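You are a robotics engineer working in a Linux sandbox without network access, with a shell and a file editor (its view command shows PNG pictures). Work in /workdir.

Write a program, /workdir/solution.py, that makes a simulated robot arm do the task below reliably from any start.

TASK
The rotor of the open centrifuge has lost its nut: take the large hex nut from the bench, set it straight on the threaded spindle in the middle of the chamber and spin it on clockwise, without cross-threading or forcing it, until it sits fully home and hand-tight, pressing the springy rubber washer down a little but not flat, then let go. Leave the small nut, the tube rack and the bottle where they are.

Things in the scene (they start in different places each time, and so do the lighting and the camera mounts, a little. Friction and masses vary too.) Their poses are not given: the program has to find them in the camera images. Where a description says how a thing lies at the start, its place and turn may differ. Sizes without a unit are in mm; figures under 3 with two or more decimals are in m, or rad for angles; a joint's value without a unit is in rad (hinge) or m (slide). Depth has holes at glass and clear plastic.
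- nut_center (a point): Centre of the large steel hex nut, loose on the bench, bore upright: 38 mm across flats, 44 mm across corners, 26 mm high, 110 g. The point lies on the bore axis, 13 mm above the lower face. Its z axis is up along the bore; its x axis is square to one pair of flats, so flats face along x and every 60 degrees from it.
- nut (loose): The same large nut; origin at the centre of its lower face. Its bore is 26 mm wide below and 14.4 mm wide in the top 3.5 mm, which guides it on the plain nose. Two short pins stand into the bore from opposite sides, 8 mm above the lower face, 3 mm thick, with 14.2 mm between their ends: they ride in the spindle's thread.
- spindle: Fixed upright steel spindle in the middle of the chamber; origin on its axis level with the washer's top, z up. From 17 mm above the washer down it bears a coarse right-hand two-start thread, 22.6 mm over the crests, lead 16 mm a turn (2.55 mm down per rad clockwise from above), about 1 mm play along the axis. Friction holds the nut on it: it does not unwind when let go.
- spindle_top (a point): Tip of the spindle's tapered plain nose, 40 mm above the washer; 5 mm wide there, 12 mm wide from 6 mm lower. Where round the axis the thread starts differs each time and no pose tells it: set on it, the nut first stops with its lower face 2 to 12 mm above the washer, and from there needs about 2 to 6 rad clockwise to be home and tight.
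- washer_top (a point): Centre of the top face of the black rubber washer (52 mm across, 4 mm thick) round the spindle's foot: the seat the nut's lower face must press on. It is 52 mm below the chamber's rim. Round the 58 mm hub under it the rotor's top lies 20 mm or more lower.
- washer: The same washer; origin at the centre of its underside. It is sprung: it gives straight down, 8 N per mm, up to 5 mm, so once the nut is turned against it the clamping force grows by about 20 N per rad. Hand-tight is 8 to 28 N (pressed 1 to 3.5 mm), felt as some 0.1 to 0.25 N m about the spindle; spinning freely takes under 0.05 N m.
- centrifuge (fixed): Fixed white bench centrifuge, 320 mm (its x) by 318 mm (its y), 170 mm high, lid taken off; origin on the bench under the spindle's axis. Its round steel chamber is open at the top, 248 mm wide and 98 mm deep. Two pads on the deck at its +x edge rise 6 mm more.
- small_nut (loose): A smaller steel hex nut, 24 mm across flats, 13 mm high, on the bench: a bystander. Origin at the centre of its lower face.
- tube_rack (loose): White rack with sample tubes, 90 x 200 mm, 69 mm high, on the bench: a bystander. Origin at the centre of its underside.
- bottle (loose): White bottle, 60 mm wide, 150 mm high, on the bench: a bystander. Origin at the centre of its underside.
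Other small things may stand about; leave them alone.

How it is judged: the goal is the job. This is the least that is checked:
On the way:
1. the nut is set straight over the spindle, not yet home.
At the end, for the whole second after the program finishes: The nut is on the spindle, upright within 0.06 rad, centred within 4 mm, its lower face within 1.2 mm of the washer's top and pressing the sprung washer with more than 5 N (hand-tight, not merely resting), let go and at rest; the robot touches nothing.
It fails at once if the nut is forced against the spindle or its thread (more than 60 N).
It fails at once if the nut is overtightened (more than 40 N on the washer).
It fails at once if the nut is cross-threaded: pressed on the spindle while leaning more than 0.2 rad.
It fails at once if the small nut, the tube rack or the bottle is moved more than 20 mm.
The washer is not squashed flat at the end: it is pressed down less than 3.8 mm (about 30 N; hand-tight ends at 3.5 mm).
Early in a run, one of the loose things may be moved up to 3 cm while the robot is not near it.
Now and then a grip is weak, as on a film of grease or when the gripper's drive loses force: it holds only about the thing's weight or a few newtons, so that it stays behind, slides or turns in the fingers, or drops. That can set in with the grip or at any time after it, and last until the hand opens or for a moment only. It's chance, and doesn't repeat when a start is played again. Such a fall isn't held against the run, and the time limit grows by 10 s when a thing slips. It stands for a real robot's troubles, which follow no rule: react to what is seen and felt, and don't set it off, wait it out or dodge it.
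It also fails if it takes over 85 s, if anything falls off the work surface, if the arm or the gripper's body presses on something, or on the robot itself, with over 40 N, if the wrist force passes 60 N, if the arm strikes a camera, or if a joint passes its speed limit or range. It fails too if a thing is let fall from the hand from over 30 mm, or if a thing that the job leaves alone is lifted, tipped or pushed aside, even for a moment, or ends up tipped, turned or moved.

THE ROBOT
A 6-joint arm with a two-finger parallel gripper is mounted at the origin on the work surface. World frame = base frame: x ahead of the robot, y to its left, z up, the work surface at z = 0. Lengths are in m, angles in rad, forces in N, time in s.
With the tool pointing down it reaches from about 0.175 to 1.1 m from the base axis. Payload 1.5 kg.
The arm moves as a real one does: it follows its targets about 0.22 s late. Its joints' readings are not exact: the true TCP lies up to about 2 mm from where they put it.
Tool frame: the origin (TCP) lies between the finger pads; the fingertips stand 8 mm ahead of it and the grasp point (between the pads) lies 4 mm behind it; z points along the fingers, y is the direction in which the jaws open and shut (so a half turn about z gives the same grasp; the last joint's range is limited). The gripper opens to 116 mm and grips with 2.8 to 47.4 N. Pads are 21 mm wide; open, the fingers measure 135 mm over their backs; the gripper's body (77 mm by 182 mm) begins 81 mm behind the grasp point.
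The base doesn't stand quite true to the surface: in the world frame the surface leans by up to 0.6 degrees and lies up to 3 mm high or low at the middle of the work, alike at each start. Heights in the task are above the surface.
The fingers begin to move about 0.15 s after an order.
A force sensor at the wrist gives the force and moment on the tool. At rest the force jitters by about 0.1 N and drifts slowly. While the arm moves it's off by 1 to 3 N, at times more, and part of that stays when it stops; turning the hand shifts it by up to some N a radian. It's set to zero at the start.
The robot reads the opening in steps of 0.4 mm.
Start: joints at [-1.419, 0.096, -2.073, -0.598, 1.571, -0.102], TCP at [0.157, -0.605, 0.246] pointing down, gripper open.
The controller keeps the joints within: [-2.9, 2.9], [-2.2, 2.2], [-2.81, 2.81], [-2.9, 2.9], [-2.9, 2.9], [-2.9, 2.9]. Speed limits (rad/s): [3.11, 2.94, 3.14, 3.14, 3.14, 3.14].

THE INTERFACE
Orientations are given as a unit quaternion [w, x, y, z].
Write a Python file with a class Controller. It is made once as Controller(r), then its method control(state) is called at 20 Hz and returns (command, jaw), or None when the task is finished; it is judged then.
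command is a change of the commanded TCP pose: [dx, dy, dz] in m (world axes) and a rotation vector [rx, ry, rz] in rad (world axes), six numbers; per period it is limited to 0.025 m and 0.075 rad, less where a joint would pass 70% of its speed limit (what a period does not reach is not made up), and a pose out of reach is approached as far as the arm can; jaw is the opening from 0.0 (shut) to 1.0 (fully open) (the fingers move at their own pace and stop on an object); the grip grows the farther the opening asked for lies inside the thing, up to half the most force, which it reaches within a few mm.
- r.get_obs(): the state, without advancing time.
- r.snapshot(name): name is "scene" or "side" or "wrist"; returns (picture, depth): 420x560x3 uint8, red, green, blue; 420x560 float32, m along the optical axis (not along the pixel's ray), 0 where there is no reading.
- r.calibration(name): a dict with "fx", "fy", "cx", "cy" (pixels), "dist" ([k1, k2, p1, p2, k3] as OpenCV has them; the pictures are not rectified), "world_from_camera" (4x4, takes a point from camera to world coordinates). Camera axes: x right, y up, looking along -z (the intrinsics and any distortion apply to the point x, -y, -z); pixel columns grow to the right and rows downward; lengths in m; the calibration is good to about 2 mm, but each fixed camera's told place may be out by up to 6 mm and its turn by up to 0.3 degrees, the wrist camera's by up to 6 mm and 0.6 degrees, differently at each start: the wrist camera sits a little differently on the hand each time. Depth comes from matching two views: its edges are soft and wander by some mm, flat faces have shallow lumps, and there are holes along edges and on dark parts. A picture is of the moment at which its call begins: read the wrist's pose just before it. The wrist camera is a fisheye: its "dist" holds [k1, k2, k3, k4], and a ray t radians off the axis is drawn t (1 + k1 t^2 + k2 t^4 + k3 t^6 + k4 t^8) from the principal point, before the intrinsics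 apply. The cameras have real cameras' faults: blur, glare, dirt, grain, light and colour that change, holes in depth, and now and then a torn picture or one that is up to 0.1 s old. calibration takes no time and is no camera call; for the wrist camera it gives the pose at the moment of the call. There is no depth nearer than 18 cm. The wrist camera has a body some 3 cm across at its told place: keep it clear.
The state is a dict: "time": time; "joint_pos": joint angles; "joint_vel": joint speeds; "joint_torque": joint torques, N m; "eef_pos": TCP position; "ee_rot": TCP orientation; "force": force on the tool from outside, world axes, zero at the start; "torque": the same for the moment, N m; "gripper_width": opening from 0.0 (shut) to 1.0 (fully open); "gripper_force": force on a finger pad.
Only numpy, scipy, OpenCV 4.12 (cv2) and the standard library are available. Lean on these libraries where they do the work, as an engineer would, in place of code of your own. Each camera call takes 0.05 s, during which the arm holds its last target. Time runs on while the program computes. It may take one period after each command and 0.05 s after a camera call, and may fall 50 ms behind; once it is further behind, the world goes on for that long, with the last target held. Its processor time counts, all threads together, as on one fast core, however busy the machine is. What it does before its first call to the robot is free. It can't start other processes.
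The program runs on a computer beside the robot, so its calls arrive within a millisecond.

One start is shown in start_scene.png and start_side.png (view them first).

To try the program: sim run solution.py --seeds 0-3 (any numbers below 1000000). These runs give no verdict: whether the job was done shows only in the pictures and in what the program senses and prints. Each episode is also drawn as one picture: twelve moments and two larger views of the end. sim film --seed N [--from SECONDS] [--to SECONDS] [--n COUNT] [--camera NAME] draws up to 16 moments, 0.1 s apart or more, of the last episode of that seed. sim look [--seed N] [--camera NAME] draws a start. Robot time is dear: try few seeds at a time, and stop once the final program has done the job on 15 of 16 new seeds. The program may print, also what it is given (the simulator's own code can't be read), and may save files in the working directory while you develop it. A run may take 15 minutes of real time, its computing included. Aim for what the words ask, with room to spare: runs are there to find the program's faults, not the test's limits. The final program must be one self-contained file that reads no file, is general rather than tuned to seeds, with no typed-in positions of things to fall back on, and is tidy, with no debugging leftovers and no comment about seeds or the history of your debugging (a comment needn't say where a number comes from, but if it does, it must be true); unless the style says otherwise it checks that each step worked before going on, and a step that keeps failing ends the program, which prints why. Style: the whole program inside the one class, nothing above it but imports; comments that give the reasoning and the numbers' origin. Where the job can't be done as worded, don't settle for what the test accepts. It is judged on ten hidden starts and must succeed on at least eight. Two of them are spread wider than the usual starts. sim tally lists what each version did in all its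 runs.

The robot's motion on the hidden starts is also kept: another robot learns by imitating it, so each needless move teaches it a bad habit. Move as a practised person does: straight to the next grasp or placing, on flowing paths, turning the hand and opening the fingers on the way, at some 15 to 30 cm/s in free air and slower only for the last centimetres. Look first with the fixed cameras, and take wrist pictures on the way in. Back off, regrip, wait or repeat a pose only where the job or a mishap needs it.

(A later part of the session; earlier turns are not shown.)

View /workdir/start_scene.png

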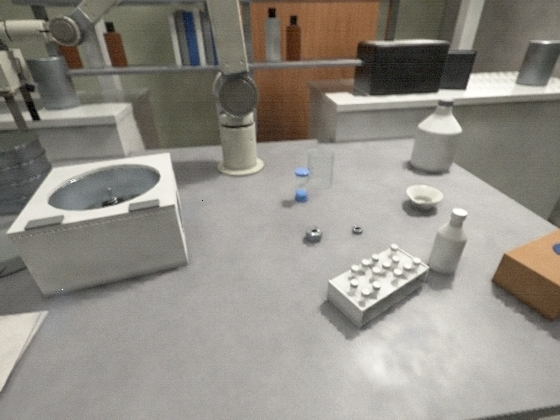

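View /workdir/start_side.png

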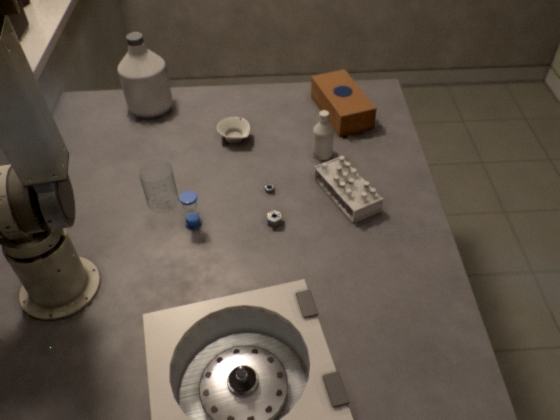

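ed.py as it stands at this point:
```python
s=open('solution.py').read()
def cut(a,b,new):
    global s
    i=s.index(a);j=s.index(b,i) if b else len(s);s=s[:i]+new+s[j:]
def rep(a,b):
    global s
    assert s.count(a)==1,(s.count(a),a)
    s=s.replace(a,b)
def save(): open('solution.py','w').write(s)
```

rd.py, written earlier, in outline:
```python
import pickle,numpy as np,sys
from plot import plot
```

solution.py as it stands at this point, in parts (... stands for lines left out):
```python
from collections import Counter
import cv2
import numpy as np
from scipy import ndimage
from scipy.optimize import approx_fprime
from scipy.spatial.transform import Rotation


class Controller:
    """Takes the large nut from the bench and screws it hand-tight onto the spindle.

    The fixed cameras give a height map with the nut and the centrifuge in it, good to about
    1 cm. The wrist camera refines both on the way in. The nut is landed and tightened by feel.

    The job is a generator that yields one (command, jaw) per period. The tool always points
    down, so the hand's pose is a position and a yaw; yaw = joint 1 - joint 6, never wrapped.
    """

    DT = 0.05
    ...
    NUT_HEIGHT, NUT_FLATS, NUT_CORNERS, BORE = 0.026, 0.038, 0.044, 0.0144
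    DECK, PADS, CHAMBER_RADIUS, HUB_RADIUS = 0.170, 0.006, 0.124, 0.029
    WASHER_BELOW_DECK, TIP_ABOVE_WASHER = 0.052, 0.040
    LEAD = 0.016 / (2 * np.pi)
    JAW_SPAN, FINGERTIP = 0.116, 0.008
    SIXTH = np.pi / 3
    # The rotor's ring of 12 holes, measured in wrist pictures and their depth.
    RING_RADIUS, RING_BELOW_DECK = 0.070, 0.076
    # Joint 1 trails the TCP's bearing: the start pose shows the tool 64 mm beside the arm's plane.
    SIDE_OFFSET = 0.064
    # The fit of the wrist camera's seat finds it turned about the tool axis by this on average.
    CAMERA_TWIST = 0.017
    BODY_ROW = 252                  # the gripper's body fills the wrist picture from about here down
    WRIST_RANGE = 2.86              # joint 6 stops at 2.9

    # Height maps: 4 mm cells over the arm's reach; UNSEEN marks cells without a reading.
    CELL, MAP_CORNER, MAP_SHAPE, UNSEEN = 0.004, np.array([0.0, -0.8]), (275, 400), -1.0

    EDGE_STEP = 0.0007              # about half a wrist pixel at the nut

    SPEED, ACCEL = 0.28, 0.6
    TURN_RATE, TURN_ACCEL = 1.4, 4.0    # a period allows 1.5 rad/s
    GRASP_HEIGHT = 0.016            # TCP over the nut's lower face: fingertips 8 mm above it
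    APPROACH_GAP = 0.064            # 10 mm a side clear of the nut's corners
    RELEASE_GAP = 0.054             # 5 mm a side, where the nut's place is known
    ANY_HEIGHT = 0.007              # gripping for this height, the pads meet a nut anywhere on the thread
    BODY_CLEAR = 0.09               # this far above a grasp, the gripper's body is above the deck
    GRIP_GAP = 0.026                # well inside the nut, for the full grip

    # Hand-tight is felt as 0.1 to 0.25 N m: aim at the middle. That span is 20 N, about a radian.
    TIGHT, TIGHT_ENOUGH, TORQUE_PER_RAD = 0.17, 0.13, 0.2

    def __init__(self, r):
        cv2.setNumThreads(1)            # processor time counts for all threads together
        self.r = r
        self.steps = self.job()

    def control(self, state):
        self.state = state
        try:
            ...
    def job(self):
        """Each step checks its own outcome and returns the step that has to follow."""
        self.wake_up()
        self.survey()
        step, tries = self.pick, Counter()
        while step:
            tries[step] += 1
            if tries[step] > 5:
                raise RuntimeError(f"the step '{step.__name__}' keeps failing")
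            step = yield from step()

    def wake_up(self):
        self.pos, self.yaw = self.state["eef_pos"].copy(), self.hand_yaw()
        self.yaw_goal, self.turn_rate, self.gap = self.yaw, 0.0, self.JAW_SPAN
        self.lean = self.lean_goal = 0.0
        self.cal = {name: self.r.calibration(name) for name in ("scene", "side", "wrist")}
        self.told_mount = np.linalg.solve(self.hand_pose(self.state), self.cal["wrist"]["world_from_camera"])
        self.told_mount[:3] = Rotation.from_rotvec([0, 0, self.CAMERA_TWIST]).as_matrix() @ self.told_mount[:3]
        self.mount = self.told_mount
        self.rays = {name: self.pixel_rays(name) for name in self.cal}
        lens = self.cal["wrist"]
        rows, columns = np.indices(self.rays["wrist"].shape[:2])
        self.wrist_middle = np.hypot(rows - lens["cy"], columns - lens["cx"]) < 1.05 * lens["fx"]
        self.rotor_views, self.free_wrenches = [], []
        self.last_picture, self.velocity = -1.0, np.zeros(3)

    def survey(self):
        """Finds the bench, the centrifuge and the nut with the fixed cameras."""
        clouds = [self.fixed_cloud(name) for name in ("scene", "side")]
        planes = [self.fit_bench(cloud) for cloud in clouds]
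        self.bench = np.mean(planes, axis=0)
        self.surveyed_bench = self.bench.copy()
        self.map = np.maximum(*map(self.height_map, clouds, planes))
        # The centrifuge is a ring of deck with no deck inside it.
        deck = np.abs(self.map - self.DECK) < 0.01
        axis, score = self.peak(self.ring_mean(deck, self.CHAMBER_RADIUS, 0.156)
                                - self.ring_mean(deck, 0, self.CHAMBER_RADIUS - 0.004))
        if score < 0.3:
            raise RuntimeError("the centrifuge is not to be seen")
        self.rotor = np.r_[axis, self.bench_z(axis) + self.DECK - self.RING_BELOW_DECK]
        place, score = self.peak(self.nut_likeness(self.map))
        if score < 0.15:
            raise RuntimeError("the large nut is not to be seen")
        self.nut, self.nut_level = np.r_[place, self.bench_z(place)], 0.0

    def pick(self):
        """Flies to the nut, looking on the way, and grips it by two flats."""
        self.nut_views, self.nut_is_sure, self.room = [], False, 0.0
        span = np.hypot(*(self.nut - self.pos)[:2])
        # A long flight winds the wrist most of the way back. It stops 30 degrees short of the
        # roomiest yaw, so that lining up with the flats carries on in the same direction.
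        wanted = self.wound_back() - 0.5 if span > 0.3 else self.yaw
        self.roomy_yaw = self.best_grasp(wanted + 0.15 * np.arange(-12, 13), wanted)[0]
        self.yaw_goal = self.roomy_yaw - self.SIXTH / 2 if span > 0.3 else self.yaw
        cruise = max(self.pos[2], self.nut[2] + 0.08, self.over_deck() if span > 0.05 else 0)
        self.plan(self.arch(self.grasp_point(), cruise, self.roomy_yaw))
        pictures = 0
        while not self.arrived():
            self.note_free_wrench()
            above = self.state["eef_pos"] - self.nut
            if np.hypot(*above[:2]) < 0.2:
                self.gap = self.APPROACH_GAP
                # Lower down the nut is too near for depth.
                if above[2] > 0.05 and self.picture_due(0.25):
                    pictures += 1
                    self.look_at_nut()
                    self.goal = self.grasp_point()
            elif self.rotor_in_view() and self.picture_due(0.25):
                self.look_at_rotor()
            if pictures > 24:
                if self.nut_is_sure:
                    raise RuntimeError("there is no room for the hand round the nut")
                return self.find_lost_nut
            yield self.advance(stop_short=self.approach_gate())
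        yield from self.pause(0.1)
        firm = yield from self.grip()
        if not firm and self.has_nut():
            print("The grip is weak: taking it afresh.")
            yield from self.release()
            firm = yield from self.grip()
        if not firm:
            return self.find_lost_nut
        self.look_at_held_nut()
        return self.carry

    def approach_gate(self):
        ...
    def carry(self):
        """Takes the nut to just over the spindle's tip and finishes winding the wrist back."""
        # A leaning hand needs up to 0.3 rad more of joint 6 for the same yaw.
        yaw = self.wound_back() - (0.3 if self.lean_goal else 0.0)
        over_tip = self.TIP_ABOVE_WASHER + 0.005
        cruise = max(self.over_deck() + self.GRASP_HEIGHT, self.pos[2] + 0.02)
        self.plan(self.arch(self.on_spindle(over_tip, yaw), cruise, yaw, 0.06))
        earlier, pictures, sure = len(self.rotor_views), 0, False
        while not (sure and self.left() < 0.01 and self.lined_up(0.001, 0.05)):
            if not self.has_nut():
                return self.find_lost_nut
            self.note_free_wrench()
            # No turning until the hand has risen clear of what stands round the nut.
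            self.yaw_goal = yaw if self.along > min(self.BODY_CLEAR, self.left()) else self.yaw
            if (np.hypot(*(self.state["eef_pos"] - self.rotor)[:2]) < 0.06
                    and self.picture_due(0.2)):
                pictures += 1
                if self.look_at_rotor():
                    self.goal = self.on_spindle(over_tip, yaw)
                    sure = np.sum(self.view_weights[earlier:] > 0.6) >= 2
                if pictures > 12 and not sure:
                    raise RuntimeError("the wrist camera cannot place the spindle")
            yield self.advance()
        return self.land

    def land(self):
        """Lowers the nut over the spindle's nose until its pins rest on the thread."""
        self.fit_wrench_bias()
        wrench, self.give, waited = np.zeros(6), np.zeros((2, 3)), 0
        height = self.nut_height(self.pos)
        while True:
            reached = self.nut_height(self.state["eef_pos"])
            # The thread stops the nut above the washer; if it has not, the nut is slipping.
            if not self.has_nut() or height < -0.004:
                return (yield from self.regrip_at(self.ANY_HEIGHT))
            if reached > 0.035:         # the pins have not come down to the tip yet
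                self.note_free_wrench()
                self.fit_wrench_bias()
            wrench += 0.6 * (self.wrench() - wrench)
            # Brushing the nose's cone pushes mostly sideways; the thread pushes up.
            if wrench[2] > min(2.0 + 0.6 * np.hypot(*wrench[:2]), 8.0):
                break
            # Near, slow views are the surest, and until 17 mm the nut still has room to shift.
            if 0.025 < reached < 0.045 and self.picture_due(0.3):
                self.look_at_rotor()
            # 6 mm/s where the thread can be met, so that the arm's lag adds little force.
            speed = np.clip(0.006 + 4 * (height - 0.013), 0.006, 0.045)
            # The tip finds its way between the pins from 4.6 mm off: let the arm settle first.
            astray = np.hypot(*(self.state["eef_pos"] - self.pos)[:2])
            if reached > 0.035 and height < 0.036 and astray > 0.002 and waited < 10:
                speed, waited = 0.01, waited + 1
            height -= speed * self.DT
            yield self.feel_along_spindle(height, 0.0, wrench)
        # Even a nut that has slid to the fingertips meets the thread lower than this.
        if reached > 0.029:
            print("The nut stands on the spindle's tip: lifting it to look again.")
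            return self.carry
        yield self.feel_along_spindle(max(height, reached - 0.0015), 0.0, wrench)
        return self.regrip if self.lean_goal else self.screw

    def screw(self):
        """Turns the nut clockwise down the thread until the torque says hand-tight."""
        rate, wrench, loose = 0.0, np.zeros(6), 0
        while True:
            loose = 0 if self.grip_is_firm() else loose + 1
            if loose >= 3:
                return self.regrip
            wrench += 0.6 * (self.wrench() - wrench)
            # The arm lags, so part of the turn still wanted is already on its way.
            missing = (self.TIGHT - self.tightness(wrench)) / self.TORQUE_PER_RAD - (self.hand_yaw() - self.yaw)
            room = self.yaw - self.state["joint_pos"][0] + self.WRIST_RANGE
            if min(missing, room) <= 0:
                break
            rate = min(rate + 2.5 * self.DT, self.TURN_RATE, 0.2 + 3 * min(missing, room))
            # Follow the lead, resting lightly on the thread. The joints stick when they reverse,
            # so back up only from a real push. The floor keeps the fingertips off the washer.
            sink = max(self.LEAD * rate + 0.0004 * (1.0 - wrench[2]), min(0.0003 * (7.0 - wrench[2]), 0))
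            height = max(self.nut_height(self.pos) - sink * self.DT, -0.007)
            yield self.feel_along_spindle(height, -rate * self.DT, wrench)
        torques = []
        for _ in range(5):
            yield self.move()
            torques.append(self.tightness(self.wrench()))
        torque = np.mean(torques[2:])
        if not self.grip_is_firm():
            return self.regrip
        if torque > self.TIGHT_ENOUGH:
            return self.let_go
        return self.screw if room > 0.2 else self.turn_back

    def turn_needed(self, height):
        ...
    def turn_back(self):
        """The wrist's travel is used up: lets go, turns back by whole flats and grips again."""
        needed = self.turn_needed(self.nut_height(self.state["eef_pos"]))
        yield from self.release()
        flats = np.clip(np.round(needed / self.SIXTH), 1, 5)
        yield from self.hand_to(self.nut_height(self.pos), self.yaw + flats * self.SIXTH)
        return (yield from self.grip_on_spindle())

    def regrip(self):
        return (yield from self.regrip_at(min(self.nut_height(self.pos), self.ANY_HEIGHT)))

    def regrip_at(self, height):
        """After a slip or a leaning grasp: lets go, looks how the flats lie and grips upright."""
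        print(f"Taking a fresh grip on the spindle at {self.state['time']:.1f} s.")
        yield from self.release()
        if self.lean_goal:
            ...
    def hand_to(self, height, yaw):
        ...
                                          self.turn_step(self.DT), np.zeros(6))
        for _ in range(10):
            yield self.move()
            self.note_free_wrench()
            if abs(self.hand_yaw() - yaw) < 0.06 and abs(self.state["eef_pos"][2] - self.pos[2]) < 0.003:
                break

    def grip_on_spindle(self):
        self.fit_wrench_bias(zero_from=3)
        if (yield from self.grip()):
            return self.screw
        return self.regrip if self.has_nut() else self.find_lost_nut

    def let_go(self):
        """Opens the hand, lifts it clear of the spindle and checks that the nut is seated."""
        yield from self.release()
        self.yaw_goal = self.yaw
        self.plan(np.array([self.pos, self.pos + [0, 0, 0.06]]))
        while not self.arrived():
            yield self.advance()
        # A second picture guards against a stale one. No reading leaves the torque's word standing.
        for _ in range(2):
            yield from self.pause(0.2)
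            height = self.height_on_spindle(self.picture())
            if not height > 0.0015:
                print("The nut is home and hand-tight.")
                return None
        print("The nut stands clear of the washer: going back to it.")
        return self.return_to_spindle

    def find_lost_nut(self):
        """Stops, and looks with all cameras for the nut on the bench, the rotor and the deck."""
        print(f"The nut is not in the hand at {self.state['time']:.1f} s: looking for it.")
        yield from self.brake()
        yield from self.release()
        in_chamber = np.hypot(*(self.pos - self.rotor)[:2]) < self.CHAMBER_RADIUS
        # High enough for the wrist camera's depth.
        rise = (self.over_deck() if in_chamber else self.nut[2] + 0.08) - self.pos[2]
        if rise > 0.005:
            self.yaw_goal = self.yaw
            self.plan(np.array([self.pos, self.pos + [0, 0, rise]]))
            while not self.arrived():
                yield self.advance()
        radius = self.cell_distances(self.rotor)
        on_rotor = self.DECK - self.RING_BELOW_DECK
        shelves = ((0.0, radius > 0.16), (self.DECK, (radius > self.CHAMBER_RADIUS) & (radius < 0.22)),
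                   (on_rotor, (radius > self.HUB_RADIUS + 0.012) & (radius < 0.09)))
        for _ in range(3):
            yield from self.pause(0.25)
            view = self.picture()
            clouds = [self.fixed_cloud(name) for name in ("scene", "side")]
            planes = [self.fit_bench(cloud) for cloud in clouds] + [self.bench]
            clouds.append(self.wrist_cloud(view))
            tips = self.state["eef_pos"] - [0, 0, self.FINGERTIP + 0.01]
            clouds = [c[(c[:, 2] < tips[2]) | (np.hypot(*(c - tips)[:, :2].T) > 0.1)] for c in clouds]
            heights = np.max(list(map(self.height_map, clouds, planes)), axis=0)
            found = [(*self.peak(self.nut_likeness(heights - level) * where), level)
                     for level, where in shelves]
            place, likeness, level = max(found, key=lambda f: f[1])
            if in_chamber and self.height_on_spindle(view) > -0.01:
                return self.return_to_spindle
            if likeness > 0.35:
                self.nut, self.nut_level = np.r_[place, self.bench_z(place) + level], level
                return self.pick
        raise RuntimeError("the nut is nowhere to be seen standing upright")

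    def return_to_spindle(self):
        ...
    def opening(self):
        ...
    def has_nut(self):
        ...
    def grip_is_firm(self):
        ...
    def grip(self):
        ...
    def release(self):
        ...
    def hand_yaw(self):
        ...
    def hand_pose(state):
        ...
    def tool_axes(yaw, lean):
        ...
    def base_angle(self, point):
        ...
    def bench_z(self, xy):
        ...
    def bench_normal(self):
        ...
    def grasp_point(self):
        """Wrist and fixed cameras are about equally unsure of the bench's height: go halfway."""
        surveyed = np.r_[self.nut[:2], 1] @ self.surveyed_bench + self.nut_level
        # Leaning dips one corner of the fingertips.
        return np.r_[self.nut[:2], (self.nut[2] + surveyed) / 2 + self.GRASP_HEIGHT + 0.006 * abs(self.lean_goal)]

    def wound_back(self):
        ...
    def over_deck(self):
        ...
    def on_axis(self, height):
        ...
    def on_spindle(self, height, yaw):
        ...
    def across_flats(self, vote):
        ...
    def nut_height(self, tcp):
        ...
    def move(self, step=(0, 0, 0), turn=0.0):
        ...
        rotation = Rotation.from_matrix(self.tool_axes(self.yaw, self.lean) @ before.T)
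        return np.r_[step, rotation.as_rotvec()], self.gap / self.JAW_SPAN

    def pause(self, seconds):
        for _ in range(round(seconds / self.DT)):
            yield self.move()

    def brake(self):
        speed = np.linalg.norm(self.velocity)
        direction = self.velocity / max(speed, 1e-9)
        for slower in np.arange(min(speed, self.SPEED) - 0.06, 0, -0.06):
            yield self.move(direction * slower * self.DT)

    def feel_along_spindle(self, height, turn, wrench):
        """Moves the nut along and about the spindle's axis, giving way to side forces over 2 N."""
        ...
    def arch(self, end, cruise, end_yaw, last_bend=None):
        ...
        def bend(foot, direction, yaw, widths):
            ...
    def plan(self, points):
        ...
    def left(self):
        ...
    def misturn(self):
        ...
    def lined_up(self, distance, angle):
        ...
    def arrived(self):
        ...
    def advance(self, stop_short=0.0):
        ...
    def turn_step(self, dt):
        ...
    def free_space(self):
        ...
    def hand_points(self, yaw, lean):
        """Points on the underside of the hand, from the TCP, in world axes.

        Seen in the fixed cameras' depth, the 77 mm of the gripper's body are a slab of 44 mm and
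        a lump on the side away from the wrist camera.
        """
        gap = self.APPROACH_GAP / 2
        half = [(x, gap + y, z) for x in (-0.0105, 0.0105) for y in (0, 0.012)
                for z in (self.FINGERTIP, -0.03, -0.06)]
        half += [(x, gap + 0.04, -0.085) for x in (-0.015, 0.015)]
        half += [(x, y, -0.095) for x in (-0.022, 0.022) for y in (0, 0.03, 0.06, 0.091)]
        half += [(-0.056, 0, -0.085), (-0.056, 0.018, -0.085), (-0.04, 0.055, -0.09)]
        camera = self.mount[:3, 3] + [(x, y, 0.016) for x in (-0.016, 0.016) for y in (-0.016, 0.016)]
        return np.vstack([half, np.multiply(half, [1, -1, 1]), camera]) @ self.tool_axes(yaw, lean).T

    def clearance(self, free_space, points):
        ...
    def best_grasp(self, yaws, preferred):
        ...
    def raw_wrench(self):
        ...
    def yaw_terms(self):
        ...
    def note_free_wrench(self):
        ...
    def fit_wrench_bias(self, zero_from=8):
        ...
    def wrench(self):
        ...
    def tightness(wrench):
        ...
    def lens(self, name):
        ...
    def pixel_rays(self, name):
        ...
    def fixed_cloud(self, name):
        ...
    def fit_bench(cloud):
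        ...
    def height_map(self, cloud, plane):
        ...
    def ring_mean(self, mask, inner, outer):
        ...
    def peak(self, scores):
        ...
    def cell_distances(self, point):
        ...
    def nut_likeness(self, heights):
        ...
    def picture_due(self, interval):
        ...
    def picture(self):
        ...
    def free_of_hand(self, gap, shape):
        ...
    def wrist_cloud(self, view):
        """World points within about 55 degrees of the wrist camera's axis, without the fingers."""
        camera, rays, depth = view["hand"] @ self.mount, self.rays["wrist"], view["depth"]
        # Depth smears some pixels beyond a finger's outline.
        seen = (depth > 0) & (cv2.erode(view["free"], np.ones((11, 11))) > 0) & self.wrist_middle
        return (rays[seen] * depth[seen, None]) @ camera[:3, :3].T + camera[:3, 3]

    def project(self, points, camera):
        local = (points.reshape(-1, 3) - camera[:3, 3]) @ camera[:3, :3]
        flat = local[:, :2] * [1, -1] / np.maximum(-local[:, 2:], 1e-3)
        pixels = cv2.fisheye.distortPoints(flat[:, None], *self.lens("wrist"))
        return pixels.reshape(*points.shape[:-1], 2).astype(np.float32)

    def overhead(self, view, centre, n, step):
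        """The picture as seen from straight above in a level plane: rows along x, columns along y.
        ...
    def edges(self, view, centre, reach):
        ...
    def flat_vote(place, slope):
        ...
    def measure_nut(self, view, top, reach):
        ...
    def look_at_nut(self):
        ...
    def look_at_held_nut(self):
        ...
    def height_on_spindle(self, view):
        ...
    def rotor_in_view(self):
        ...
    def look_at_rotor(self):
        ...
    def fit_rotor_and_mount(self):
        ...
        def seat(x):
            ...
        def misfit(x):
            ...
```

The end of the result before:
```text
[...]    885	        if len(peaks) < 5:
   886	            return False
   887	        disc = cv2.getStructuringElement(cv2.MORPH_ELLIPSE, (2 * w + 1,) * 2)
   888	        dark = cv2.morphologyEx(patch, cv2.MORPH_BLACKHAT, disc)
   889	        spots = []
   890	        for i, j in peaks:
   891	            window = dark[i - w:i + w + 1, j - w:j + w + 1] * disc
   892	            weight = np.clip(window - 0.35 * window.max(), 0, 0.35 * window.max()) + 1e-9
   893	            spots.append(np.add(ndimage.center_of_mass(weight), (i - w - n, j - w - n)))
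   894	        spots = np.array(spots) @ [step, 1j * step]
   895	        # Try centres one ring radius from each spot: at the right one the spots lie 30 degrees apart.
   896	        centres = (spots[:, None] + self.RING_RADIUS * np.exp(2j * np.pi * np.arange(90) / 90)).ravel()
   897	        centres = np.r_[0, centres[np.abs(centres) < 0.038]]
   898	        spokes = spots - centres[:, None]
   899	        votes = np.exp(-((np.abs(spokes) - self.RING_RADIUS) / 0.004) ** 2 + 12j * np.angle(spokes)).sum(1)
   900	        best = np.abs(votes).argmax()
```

```bash
cd /workdir; python3 - <<'E'
from ed import *
cut('    The fixed cameras give a height map','    DT = 0.05','''    The fixed cameras give a height map with the nut and the centrifuge in it, good to one or two
    centimetres. The wrist camera refines both on the way, and calibrates itself as it passes the
    rotor. The nut is landed and tightened by feel.

    The job is a generator that yields one (command, jaw) per period. The hand's commanded pose is
    a position, a yaw that is never wrapped (about joint 1 less joint 6), and a lean that is zero
    unless the nut stands close by something tall. Gains and detection thresholds were set by trial.
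    """

''')
cut("    # Joint 1 trails","    def __init__",'''    # Joint 1 trails the TCP's bearing: the start pose shows the tool 64 mm beside the arm's plane.
    SIDE_OFFSET = 0.064
    WRIST_RANGE = 2.86              # joint 6 stops at 2.9

    # The wrist camera. Fitting its seat finds it turned about the tool axis by this on average.
    CAMERA_TWIST = 0.017
    BODY_ROW = 252                  # the gripper's body fills the picture from about here down
    EDGE_STEP = 0.0007              # about half a pixel at the nut

    # Height maps: 4 mm cells over the arm's reach; UNSEEN marks cells without a reading.
    CELL, MAP_CORNER, MAP_SHAPE, UNSEEN = 0.004, np.array([0.0, -0.8]), (275, 400), -1.0

    SPEED, ACCEL = 0.28, 0.6        # in free air
    TURN_RATE, TURN_ACCEL = 1.4, 4.0    # a period allows 1.5 rad/s
    GRASP_HEIGHT = 0.016            # TCP over the nut's lower face: fingertips 8 mm above it
    BODY_CLEAR = 0.09               # this far above a grasp, the gripper's body is above the deck
    ANY_HEIGHT = 0.007              # mid-thread: the pads meet a nut that sits 0 to 12 mm high
    APPROACH_GAP = 0.064            # 10 mm a side clear of the nut's corners
    RELEASE_GAP = 0.054             # 5 mm a side, where the nut's place is known
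    GRIP_GAP = 0.026                # well inside the nut, for the full grip

    # Hand-tight is felt as 0.1 to 0.25 N m: aim at the middle. That span is 20 N, about a radian.
    # TIGHT_ENOUGH is still well inside it, and saves a regrip when the wrist's travel runs out.
    TIGHT, TIGHT_ENOUGH, TORQUE_PER_RAD = 0.17, 0.13, 0.2

''')
rep('''        self.survey()
        step, tries''','''        if not any(self.survey() for _ in range(3)):
            raise RuntimeError("the fixed cameras do not show both the centrifuge and the large nut")
        step, tries''')
rep("tries[step] > 5","tries[step] > 6")
rep('''    def wake_up(self):
''','''    def wake_up(self):
        """Takes the start pose as the commanded one and prepares the cameras."""
''')
cut("        self.told_mount = np.linalg.solve","        self.mount = self.told",'''        self.told_mount = np.linalg.solve(self.hand_pose(self.state), self.cal["wrist"]["world_from_camera"])
        twist = Rotation.from_rotvec([0, 0, self.CAMERA_TWIST]).as_matrix()
        self.told_mount[:3] = twist @ self.told_mount[:3]
''')
rep("        self.rotor_views, self.free_wrenches = [], []\n","        self.rotor_views, self.free_wrenches = [], []\n        self.ruled_out = np.zeros(self.MAP_SHAPE, bool)\n")
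cut("        axis, score = self.peak(self.ring_mean(deck","    def pick(self):",'''        axis, ring = self.peak(self.ring_mean(deck, self.CHAMBER_RADIUS, 0.156)
                               - self.ring_mean(deck, 0, self.CHAMBER_RADIUS - 0.004))
        self.rotor = np.r_[axis, self.bench_z(axis) + self.DECK - self.RING_BELOW_DECK]
        place, likeness = self.peak(self.nut_likeness(self.map))
        self.nut, self.nut_level = np.r_[place, self.bench_z(place)], 0.0
        # In full view both score above 0.7. Either may be half hidden, and the wrist checks them.
        return ring > 0.3 and likeness > 0.15

''')
rep('''                    raise RuntimeError("there is no room for the hand round the nut")
''','''                    raise RuntimeError("there is no room for the hand round the nut")
                if not self.nut_views:      # something of the nut's size, but without a bore
                    self.ruled_out |= self.cell_distances(self.nut) < 0.025
''')
rep("            if pictures > 24:\n","            if pictures > 24:               # about twice what an approach takes\n")
rep("self.nut_likeness(heights - level) * where)","self.nut_likeness(heights - level) * (where & ~self.ruled_out))")
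rep("        # A leaning hand needs up to 0.3 rad more of joint 6 for the same yaw.\n","        # Leaning shifts joints 1 and 6 for the same yaw, so a leaning hand keeps a reserve.\n")
rep("        earlier, pictures, sure = len","        # The nut goes no lower until two pictures from over the chamber agree with the fit.\n        earlier, pictures, sure = len")
rep('''            # Brushing the nose's cone pushes mostly sideways; the thread pushes up.
            if wrench[2] > min(2.0 + 0.6 * np.hypot(*wrench[:2]), 8.0):
''','''            # Brushing the nose's cone pushes mostly sideways; the thread pushes up. Above the
            # thread's 12 mm the arm moves faster, and the sensor may be 3 N off.
            if wrench[2] > min((5.0 if reached > 0.014 else 2.0) + 0.6 * np.hypot(*wrench[:2]), 8.0):
''')
rep("        yield self.feel_along_spindle(max(height, reached - 0.0015)","        # Take back the part of the descent that the lagging arm has not yet made.\n        yield self.feel_along_spindle(max(height, reached - 0.0015)")
rep('''            missing = (self.TIGHT - self.tightness(wrench)) / self.TORQUE_PER_RAD - (self.hand_yaw() - self.yaw)
''','''            under_way = self.hand_yaw() - self.yaw
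            missing = (self.TIGHT - self.tightness(wrench)) / self.TORQUE_PER_RAD - under_way
''')
rep("        torques = []\n","        # Judge the torque once the arm has caught up.\n        torques = []\n")
rep("        torque = np.mean(torques[2:])\n","        self.torque = np.mean(torques[2:])\n")
rep("        if torque > self.TIGHT_ENOUGH","        if self.torque > self.TIGHT_ENOUGH")
rep('''print("The nut is home and hand-tight.")''','''print(f"The nut is home: {self.torque:.3f} N m, washer pressed {-1e3 * height:.1f} mm by depth.")''')
rep('''    def regrip(self):
''','''    def regrip(self):
        """Grips afresh at the hand's present height, or at mid-thread if that is lower."""
''')
rep('''    def grip_on_spindle(self):
''','''    def grip_on_spindle(self):
        """Zeroes the force sensor while the hand is still free, then grips."""
''')
rep("        # Leaning dips one corner of the fingertips.\n        return np.r_[self.nut[:2], (self.nut[2] + surveyed) / 2 + self.GRASP_HEIGHT + 0.006 * abs(self.lean_goal)]",
"        dip = 0.006 * abs(self.lean_goal)       # of the fingertips' lower corner, when leaning\n        return np.r_[self.nut[:2], (self.nut[2] + surveyed) / 2 + self.GRASP_HEIGHT + dip]")
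rep("            tips = self.state","            # Leave the hand itself out of the map.\n            tips = self.state")
rep('''    def brake(self):
''','''    def brake(self):
        """Comes to a stop in a straight line, within a quarter of a second."""
''')
rep('''        half = [(x, gap + y, z)''','''        # One half of the hand: a finger, its carriage, the slab and the lump.
        half = [(x, gap + y, z)''')
rep('''    def project(self, points, camera):
''','''    def project(self, points, camera):
        """Pixels in the wrist picture, for points in the frame that `camera` is given in."""
''')
save()
E
cat solution.py dev_tail.py > dev.py
mk(){ (cat solution.py dev_tail.py; sed "s/COND/$2/" inj.py) > $1; }
mk i1.py "'carry' in ph and st['eef_pos'][2] > 0.05"
mk i2.py "'carry' in ph and d < 0.215"
(sim run i1.py --seeds 20; sim run i2.py --seeds 21) 2>&1; awk 'length>112' solution.py; python3 -m pyflakes solution.py 2>&1 | head -3
```

```text
seed 20: ran (26.37 s, 0.12 s of it while the program computed)
  peaks (forces smoothed over 0.04 s; joint_speed as a share of its limit): {'wrist_N': 12.17, 'joint_speed': 0.53}
  printed:
    log logs/3481.pkl
    INJECT 6.45 [0.43375415 0.38945675 0.0577267 ]
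    The nut is not in the hand at 7.0 s: looking for it.
    The nut is home: 0.159 N m, washer pressed 2.4 mm by depth.
seed 20 drawn, picture: /workdir/pics/film_36_20.png
1 run
seed 21: ran (17.58 s, 0.13 s of it while the program computed)
  peaks (forces smoothed over 0.04 s; joint_speed as a share of its limit): {'wrist_N': 8.66, 'joint_speed': 0.33}
  printed:
    log logs/7015.pkl
    INJECT 6.75 [0.56831455 0.0488213  0.21304989]
    The nut is not in the hand at 7.3 s: looking for it.
    The nut is home: 0.430 N m, washer pressed 0.6 mm by depth.
seed 21 drawn, picture: /workdir/pics/film_37_21.png
1 run
                print(f"The nut is home: {self.torque:.3f} N m, washer pressed {-1e3 * height:.1f} mm by depth.")
```

```bash
cd /workdir; python3 rd.py 7015 m a.png; echo; python3 rd.py 3481 s b.png; sim film --seed 21 --from 6.7 --to 16 --n 12 --camera side
```

View /workdir/pics/film_37_21.png

View /workdir/a.png

View /workdir/b.png

```text
0.0 ['pick']; 4.65 ['pick', 'pause']; 4.75 ['pick', 'grip']; 5.15 ['carry']; 7.3 ['find_lost_nut', 'brake']; 7.4 ['find_lost_nut', 'release']; 7.8 ['find_lost_nut', 'pause']; 8.05 ['pick']; 9.93 ['pick', 'pause']; 10.03 ['pick', 'grip']; 10.43 ['carry']; 11.88 ['land']; 14.33 ['screw']; 14.98 ['let_go', 'release']; 15.28 ['let_go']; 16.03 ['let_go', 'pause']; 16.23 []; 
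0.0 ['pick']; 5.35 ['pick', 'pause']; 5.45 ['pick', 'grip']; 5.85 ['carry']; 7.0 ['find_lost_nut', 'brake']; 7.2 ['find_lost_nut', 'release']; 7.6 ['find_lost_nut', 'pause']; 7.85 ['pick']; 10.12 ['pick', 'pause']; 10.22 ['pick', 'grip']; 10.62 ['carry']; 13.97 ['land']; 16.27 ['screw']; 21.22 ['turn_back', 'release']; 21.52 ['turn_back', 'hand_to']; 22.77 ['turn_back', 'grip_on_spindle', 'grip']; 23.12 ['screw']; 23.77 ['let_go', 'release']; 24.07 ['let_go']; 24.82 ['let_go', 'pause']; 25.02 []; picture: /workdir/pics/part_0_21.png
```

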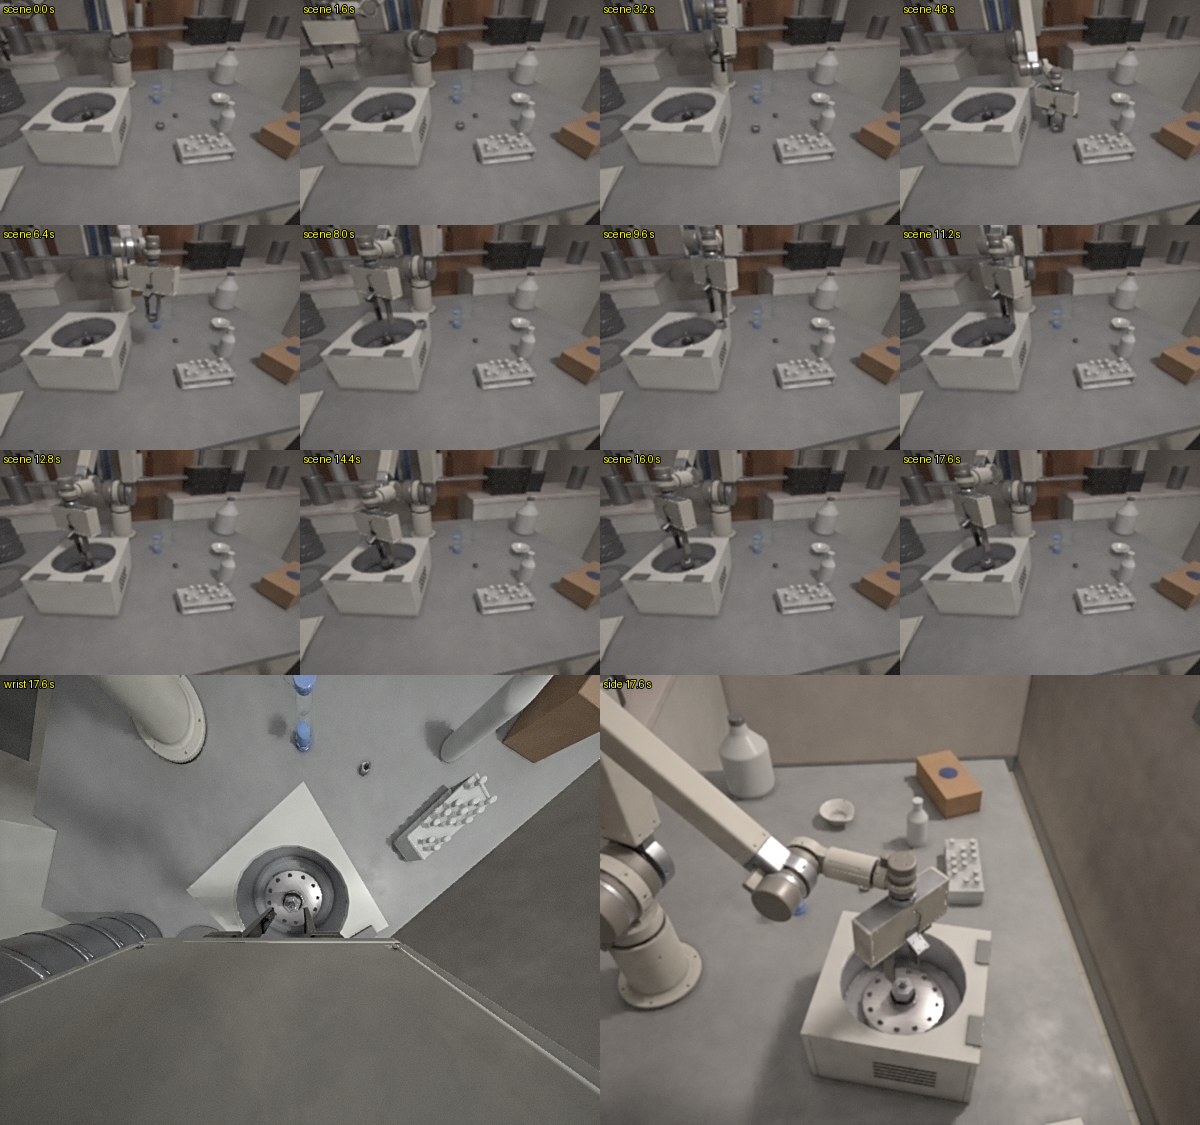

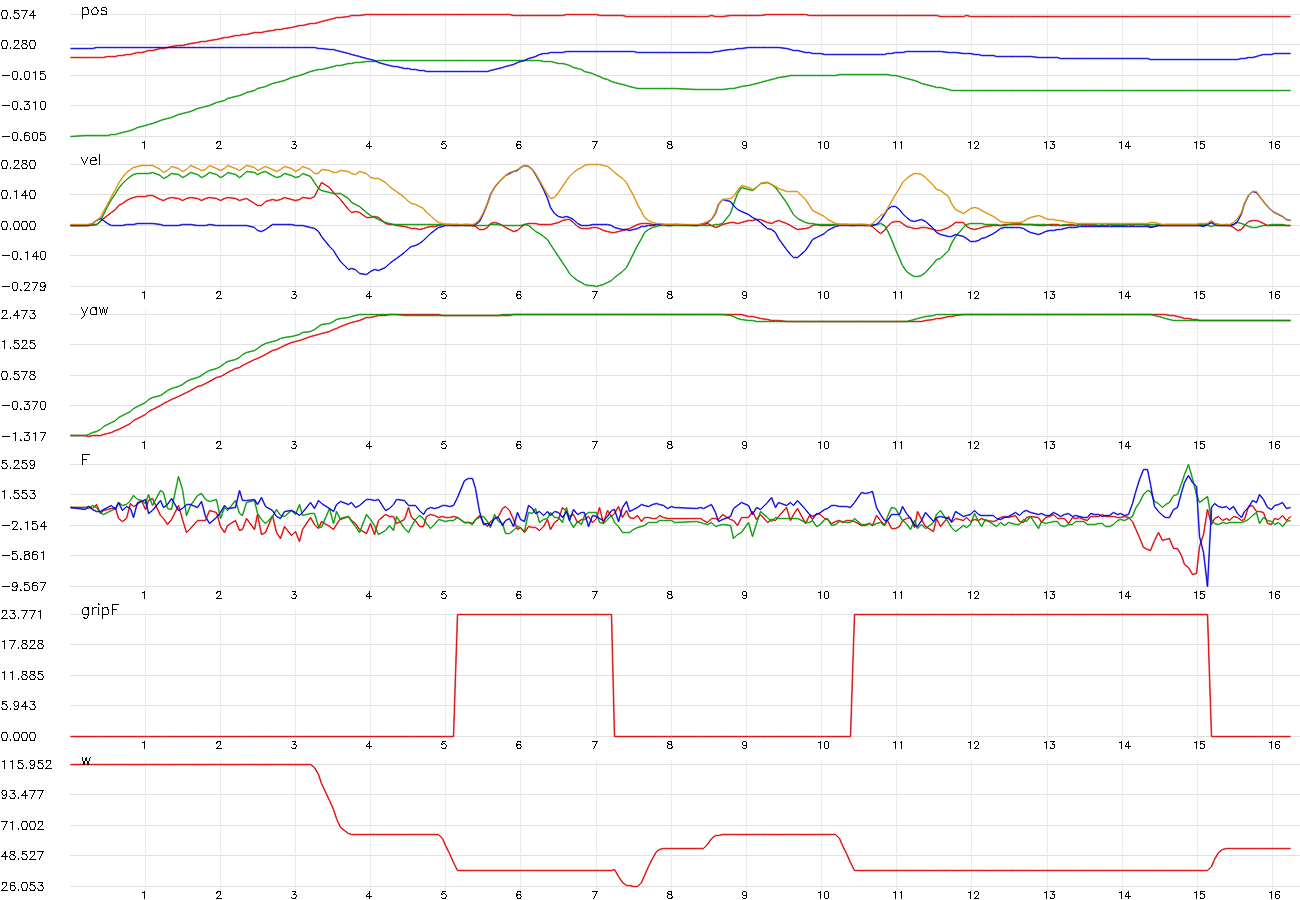

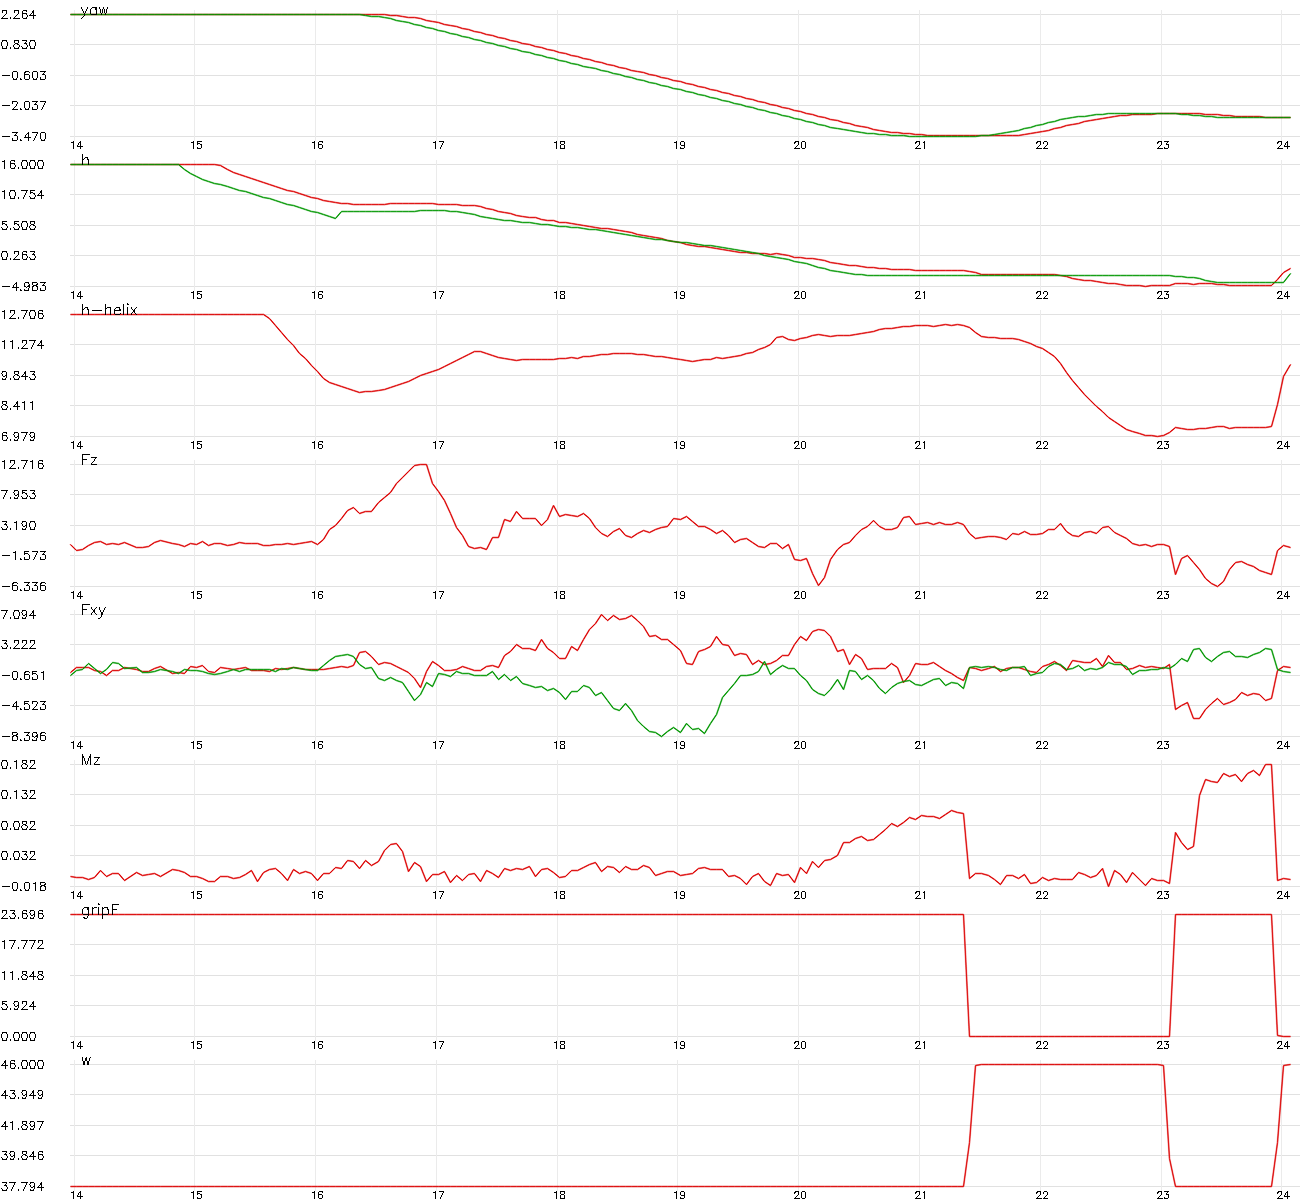

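```bash
cd /workdir; python3 - <<'E'
from rd import *
import glob
np.set_printoptions(precision=2,suppress=True,linewidth=170)
S=[r for r in load(7015) if r[0]=='step']
for s in S:
    st=s[1]
    if 13.9<st['time']<15.3:print('%.2f %-7s yaw %.3f %.3f h %.1f %.1f'%(st['time'],s[2]['ph'][1],st['joint_pos'][0]-st['joint_pos'][5],s[2]['yaw'],s[2]['h']*1e3,s[2]['hc']*1e3),s[2]['w'],round(st['gripper_width']*116,1))
print()
for f in sorted(glob.glob('logs/*.pkl')):
    S=[r for r in load(f[5:-4]) if r[0]=='step'];ph=[s[2]['ph'][1:2] for s in S]
    if ['screw'] not in ph:continue
    i=ph.index(['screw'])
    if ph[i-1]!=['land']:continue
    w=np.array([s[2]['w'] for s in S[i:i+24]]);j=max(k for k in range(len(ph)) if ph[k]==['screw'])
    y=np.array([s[1]['joint_pos'][5] for s in S]);T=np.array([s[2]['w'][5] for s in S]);e=i
    while ph[e]==['screw']:e+=1
    print(f,'h0 %.1f'%(S[i+2][2]['h']*1e3),'early max Mz %.3f Fz %.1f'%(w[:,5].max(),w[:,2].max()),'turn %.2f'%(y[e]-y[i]),'h end %.1f'%(S[e][2]['h']*1e3),'max dM/step %.3f'%np.diff(T[i:e]).max())
E
```

```text
13.93 land    yaw 2.467 2.466 h 10.8 8.5 [ 0.3   0.29  0.15  0.12  0.04 -0.  ] 37.8
13.98 land    yaw 2.467 2.466 h 10.5 8.2 [0.26 0.4  0.25 0.14 0.05 0.01] 37.8
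14.03 land    yaw 2.467 2.466 h 10.1 7.9 [0.38 0.29 0.08 0.15 0.06 0.01] 37.8
14.08 land    yaw 2.467 2.466 h 9.8 7.6 [0.19 0.43 0.16 0.17 0.07 0.01] 37.8
14.13 land    yaw 2.467 2.466 h 9.5 7.3 [-0.27  0.72  1.45  0.26  0.17  0.02] 37.8
14.18 land    yaw 2.467 2.466 h 9.3 7.0 [-1.08  1.74  2.87  0.42  0.37  0.03] 37.8
14.23 land    yaw 2.467 2.466 h 9.0 6.7 [-2.15  2.39  4.42  0.58  0.57  0.05] 37.8
14.28 land    yaw 2.467 2.466 h 8.8 7.3 [-3.4   3.41  5.62  0.76  0.74  0.06] 37.8
14.33 screw   yaw 2.467 2.460 h 8.6 7.3 [-3.68  3.84  5.6   0.94  0.84  0.08] 37.8
14.38 screw   yaw 2.467 2.448 h 8.1 7.3 [-3.79  3.77  3.84  0.9   0.86  0.07] 37.8
14.43 screw   yaw 2.467 2.429 h 7.6 7.3 [-2.54  2.56  1.15  0.64  0.57  0.05] 37.8
14.48 screw   yaw 2.465 2.404 h 7.3 7.2 [-1.55  2.25  0.53  0.45  0.46  0.06] 37.8
14.53 screw   yaw 2.460 2.373 h 7.2 7.1 [-2.51  1.87  0.05  0.33  0.58  0.06] 37.8
14.58 screw   yaw 2.451 2.335 h 7.2 7.0 [-2.44  2.11 -0.25  0.42  0.58  0.08] 37.8
14.63 screw   yaw 2.437 2.291 h 7.2 6.9 [-2.31  2.41 -0.18  0.56  0.6   0.11] 37.8
14.68 screw   yaw 2.419 2.272 h 7.2 6.8 [-3.51  3.27  0.74  0.72  0.7   0.17] 37.8
14.73 screw   yaw 2.394 2.272 h 7.2 6.8 [-3.49  3.3   0.99  0.91  0.75  0.26] 37.8
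14.78 screw   yaw 2.366 2.272 h 7.2 6.8 [-4.29  4.67  2.83  1.06  0.98  0.37] 37.8
14.83 screw   yaw 2.340 2.272 h 7.1 6.8 [-5.36  5.68  4.    1.2   1.07  0.44] 37.8
14.88 screw   yaw 2.319 2.272 h 7.0 6.8 [-5.65  6.98  4.93  1.34  1.19  0.47] 37.8
14.93 screw   yaw 2.304 2.272 h 7.0 6.8 [-6.5   5.21  4.05  1.04  1.34  0.44] 37.8
14.98 let_go  yaw 2.293 2.272 h 6.9 6.8 [-6.32  3.2   3.52  0.71  1.45  0.44] 37.8
15.03 let_go  yaw 2.286 2.272 h 6.8 6.8 [-3.11  2.3  -2.5   0.45  0.82  0.37] 37.8
15.08 let_go  yaw 2.281 2.272 h 6.5 6.8 [-1.59  2.58 -4.43  0.47  0.52  0.19] 37.8
15.13 let_go  yaw 2.277 2.272 h 6.1 6.8 [ 1.49  3.02 -8.53  0.6  -0.17  0.09] 37.8
15.18 let_go  yaw 2.275 2.272 h 6.8 6.8 [-0.42  0.17  0.97  0.03 -0.03 -0.01] 40.7
15.23 let_go  yaw 2.274 2.272 h 7.2 6.8 [ 0.31 -0.35  1.49 -0.01 -0.02 -0.  ] 45.9
15.28 let_go  yaw 2.273 2.272 h 7.2 8.3 [ 0.63 -0.37  1.12 -0.01 -0.02  0.01] 51.0

logs/10141.pkl h0 6.7 early max Mz 0.111 Fz 5.0 turn 1.40 h end 4.4 max dM/step 0.040
logs/10624.pkl h0 9.4 early max Mz 0.076 Fz 18.9 turn 5.68 h end -1.7 max dM/step 0.032
logs/1333.pkl h0 3.4 early max Mz 0.012 Fz 8.1 turn 3.16 h end -2.6 max dM/step 0.026
logs/14438.pkl h0 9.0 early max Mz 0.045 Fz 11.1 turn 5.33 h end -2.4 max dM/step 0.028
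logs/14929.pkl h0 8.3 early max Mz 0.032 Fz 20.4 turn 4.62 h end -1.4 max dM/step 0.023
logs/15028.pkl h0 7.8 early max Mz 0.038 Fz 9.4 turn 4.83 h end -2.1 max dM/step 0.034
logs/21504.pkl h0 9.9 early max Mz 0.021 Fz 8.6 turn 4.96 h end -0.7 max dM/step 0.023
logs/27951.pkl h0 9.4 early max Mz 0.049 Fz 10.2 turn 5.72 h end -2.0 max dM/step 0.031
logs/29370.pkl h0 9.2 early max Mz 0.016 Fz 6.7 turn 5.21 h end -2.2 max dM/step 0.024
logs/30013.pkl h0 6.1 early max Mz 0.041 Fz 12.8 turn 4.10 h end -2.0 max dM/step 0.031
logs/31837.pkl h0 7.4 early max Mz 0.029 Fz 3.8 turn 4.48 h end -3.4 max dM/step 0.031
logs/3481.pkl h0 9.0 early max Mz 0.053 Fz 12.7 turn 5.72 h end -2.4 max dM/step 0.025
logs/7015.pkl h0 7.6 early max Mz 0.472 Fz 5.6 turn 0.17 h end 6.9 max dM/step 0.114
logs/9591.pkl h0 9.9 early max Mz 0.042 Fz 11.7 turn 5.45 h end -1.6 max dM/step 0.028
logs/96406.pkl h0 7.5 early max Mz 0.031 Fz 4.0 turn 4.87 h end -4.3 max dM/step 0.028
logs/97441.pkl h0 9.1 early max Mz 0.037 Fz 10.0 turn 5.38 h end -2.8 max dM/step 0.035
logs/97798.pkl h0 7.4 early max Mz 0.010 Fz 7.4 turn 4.72 h end -2.5 max dM/step 0.035
```

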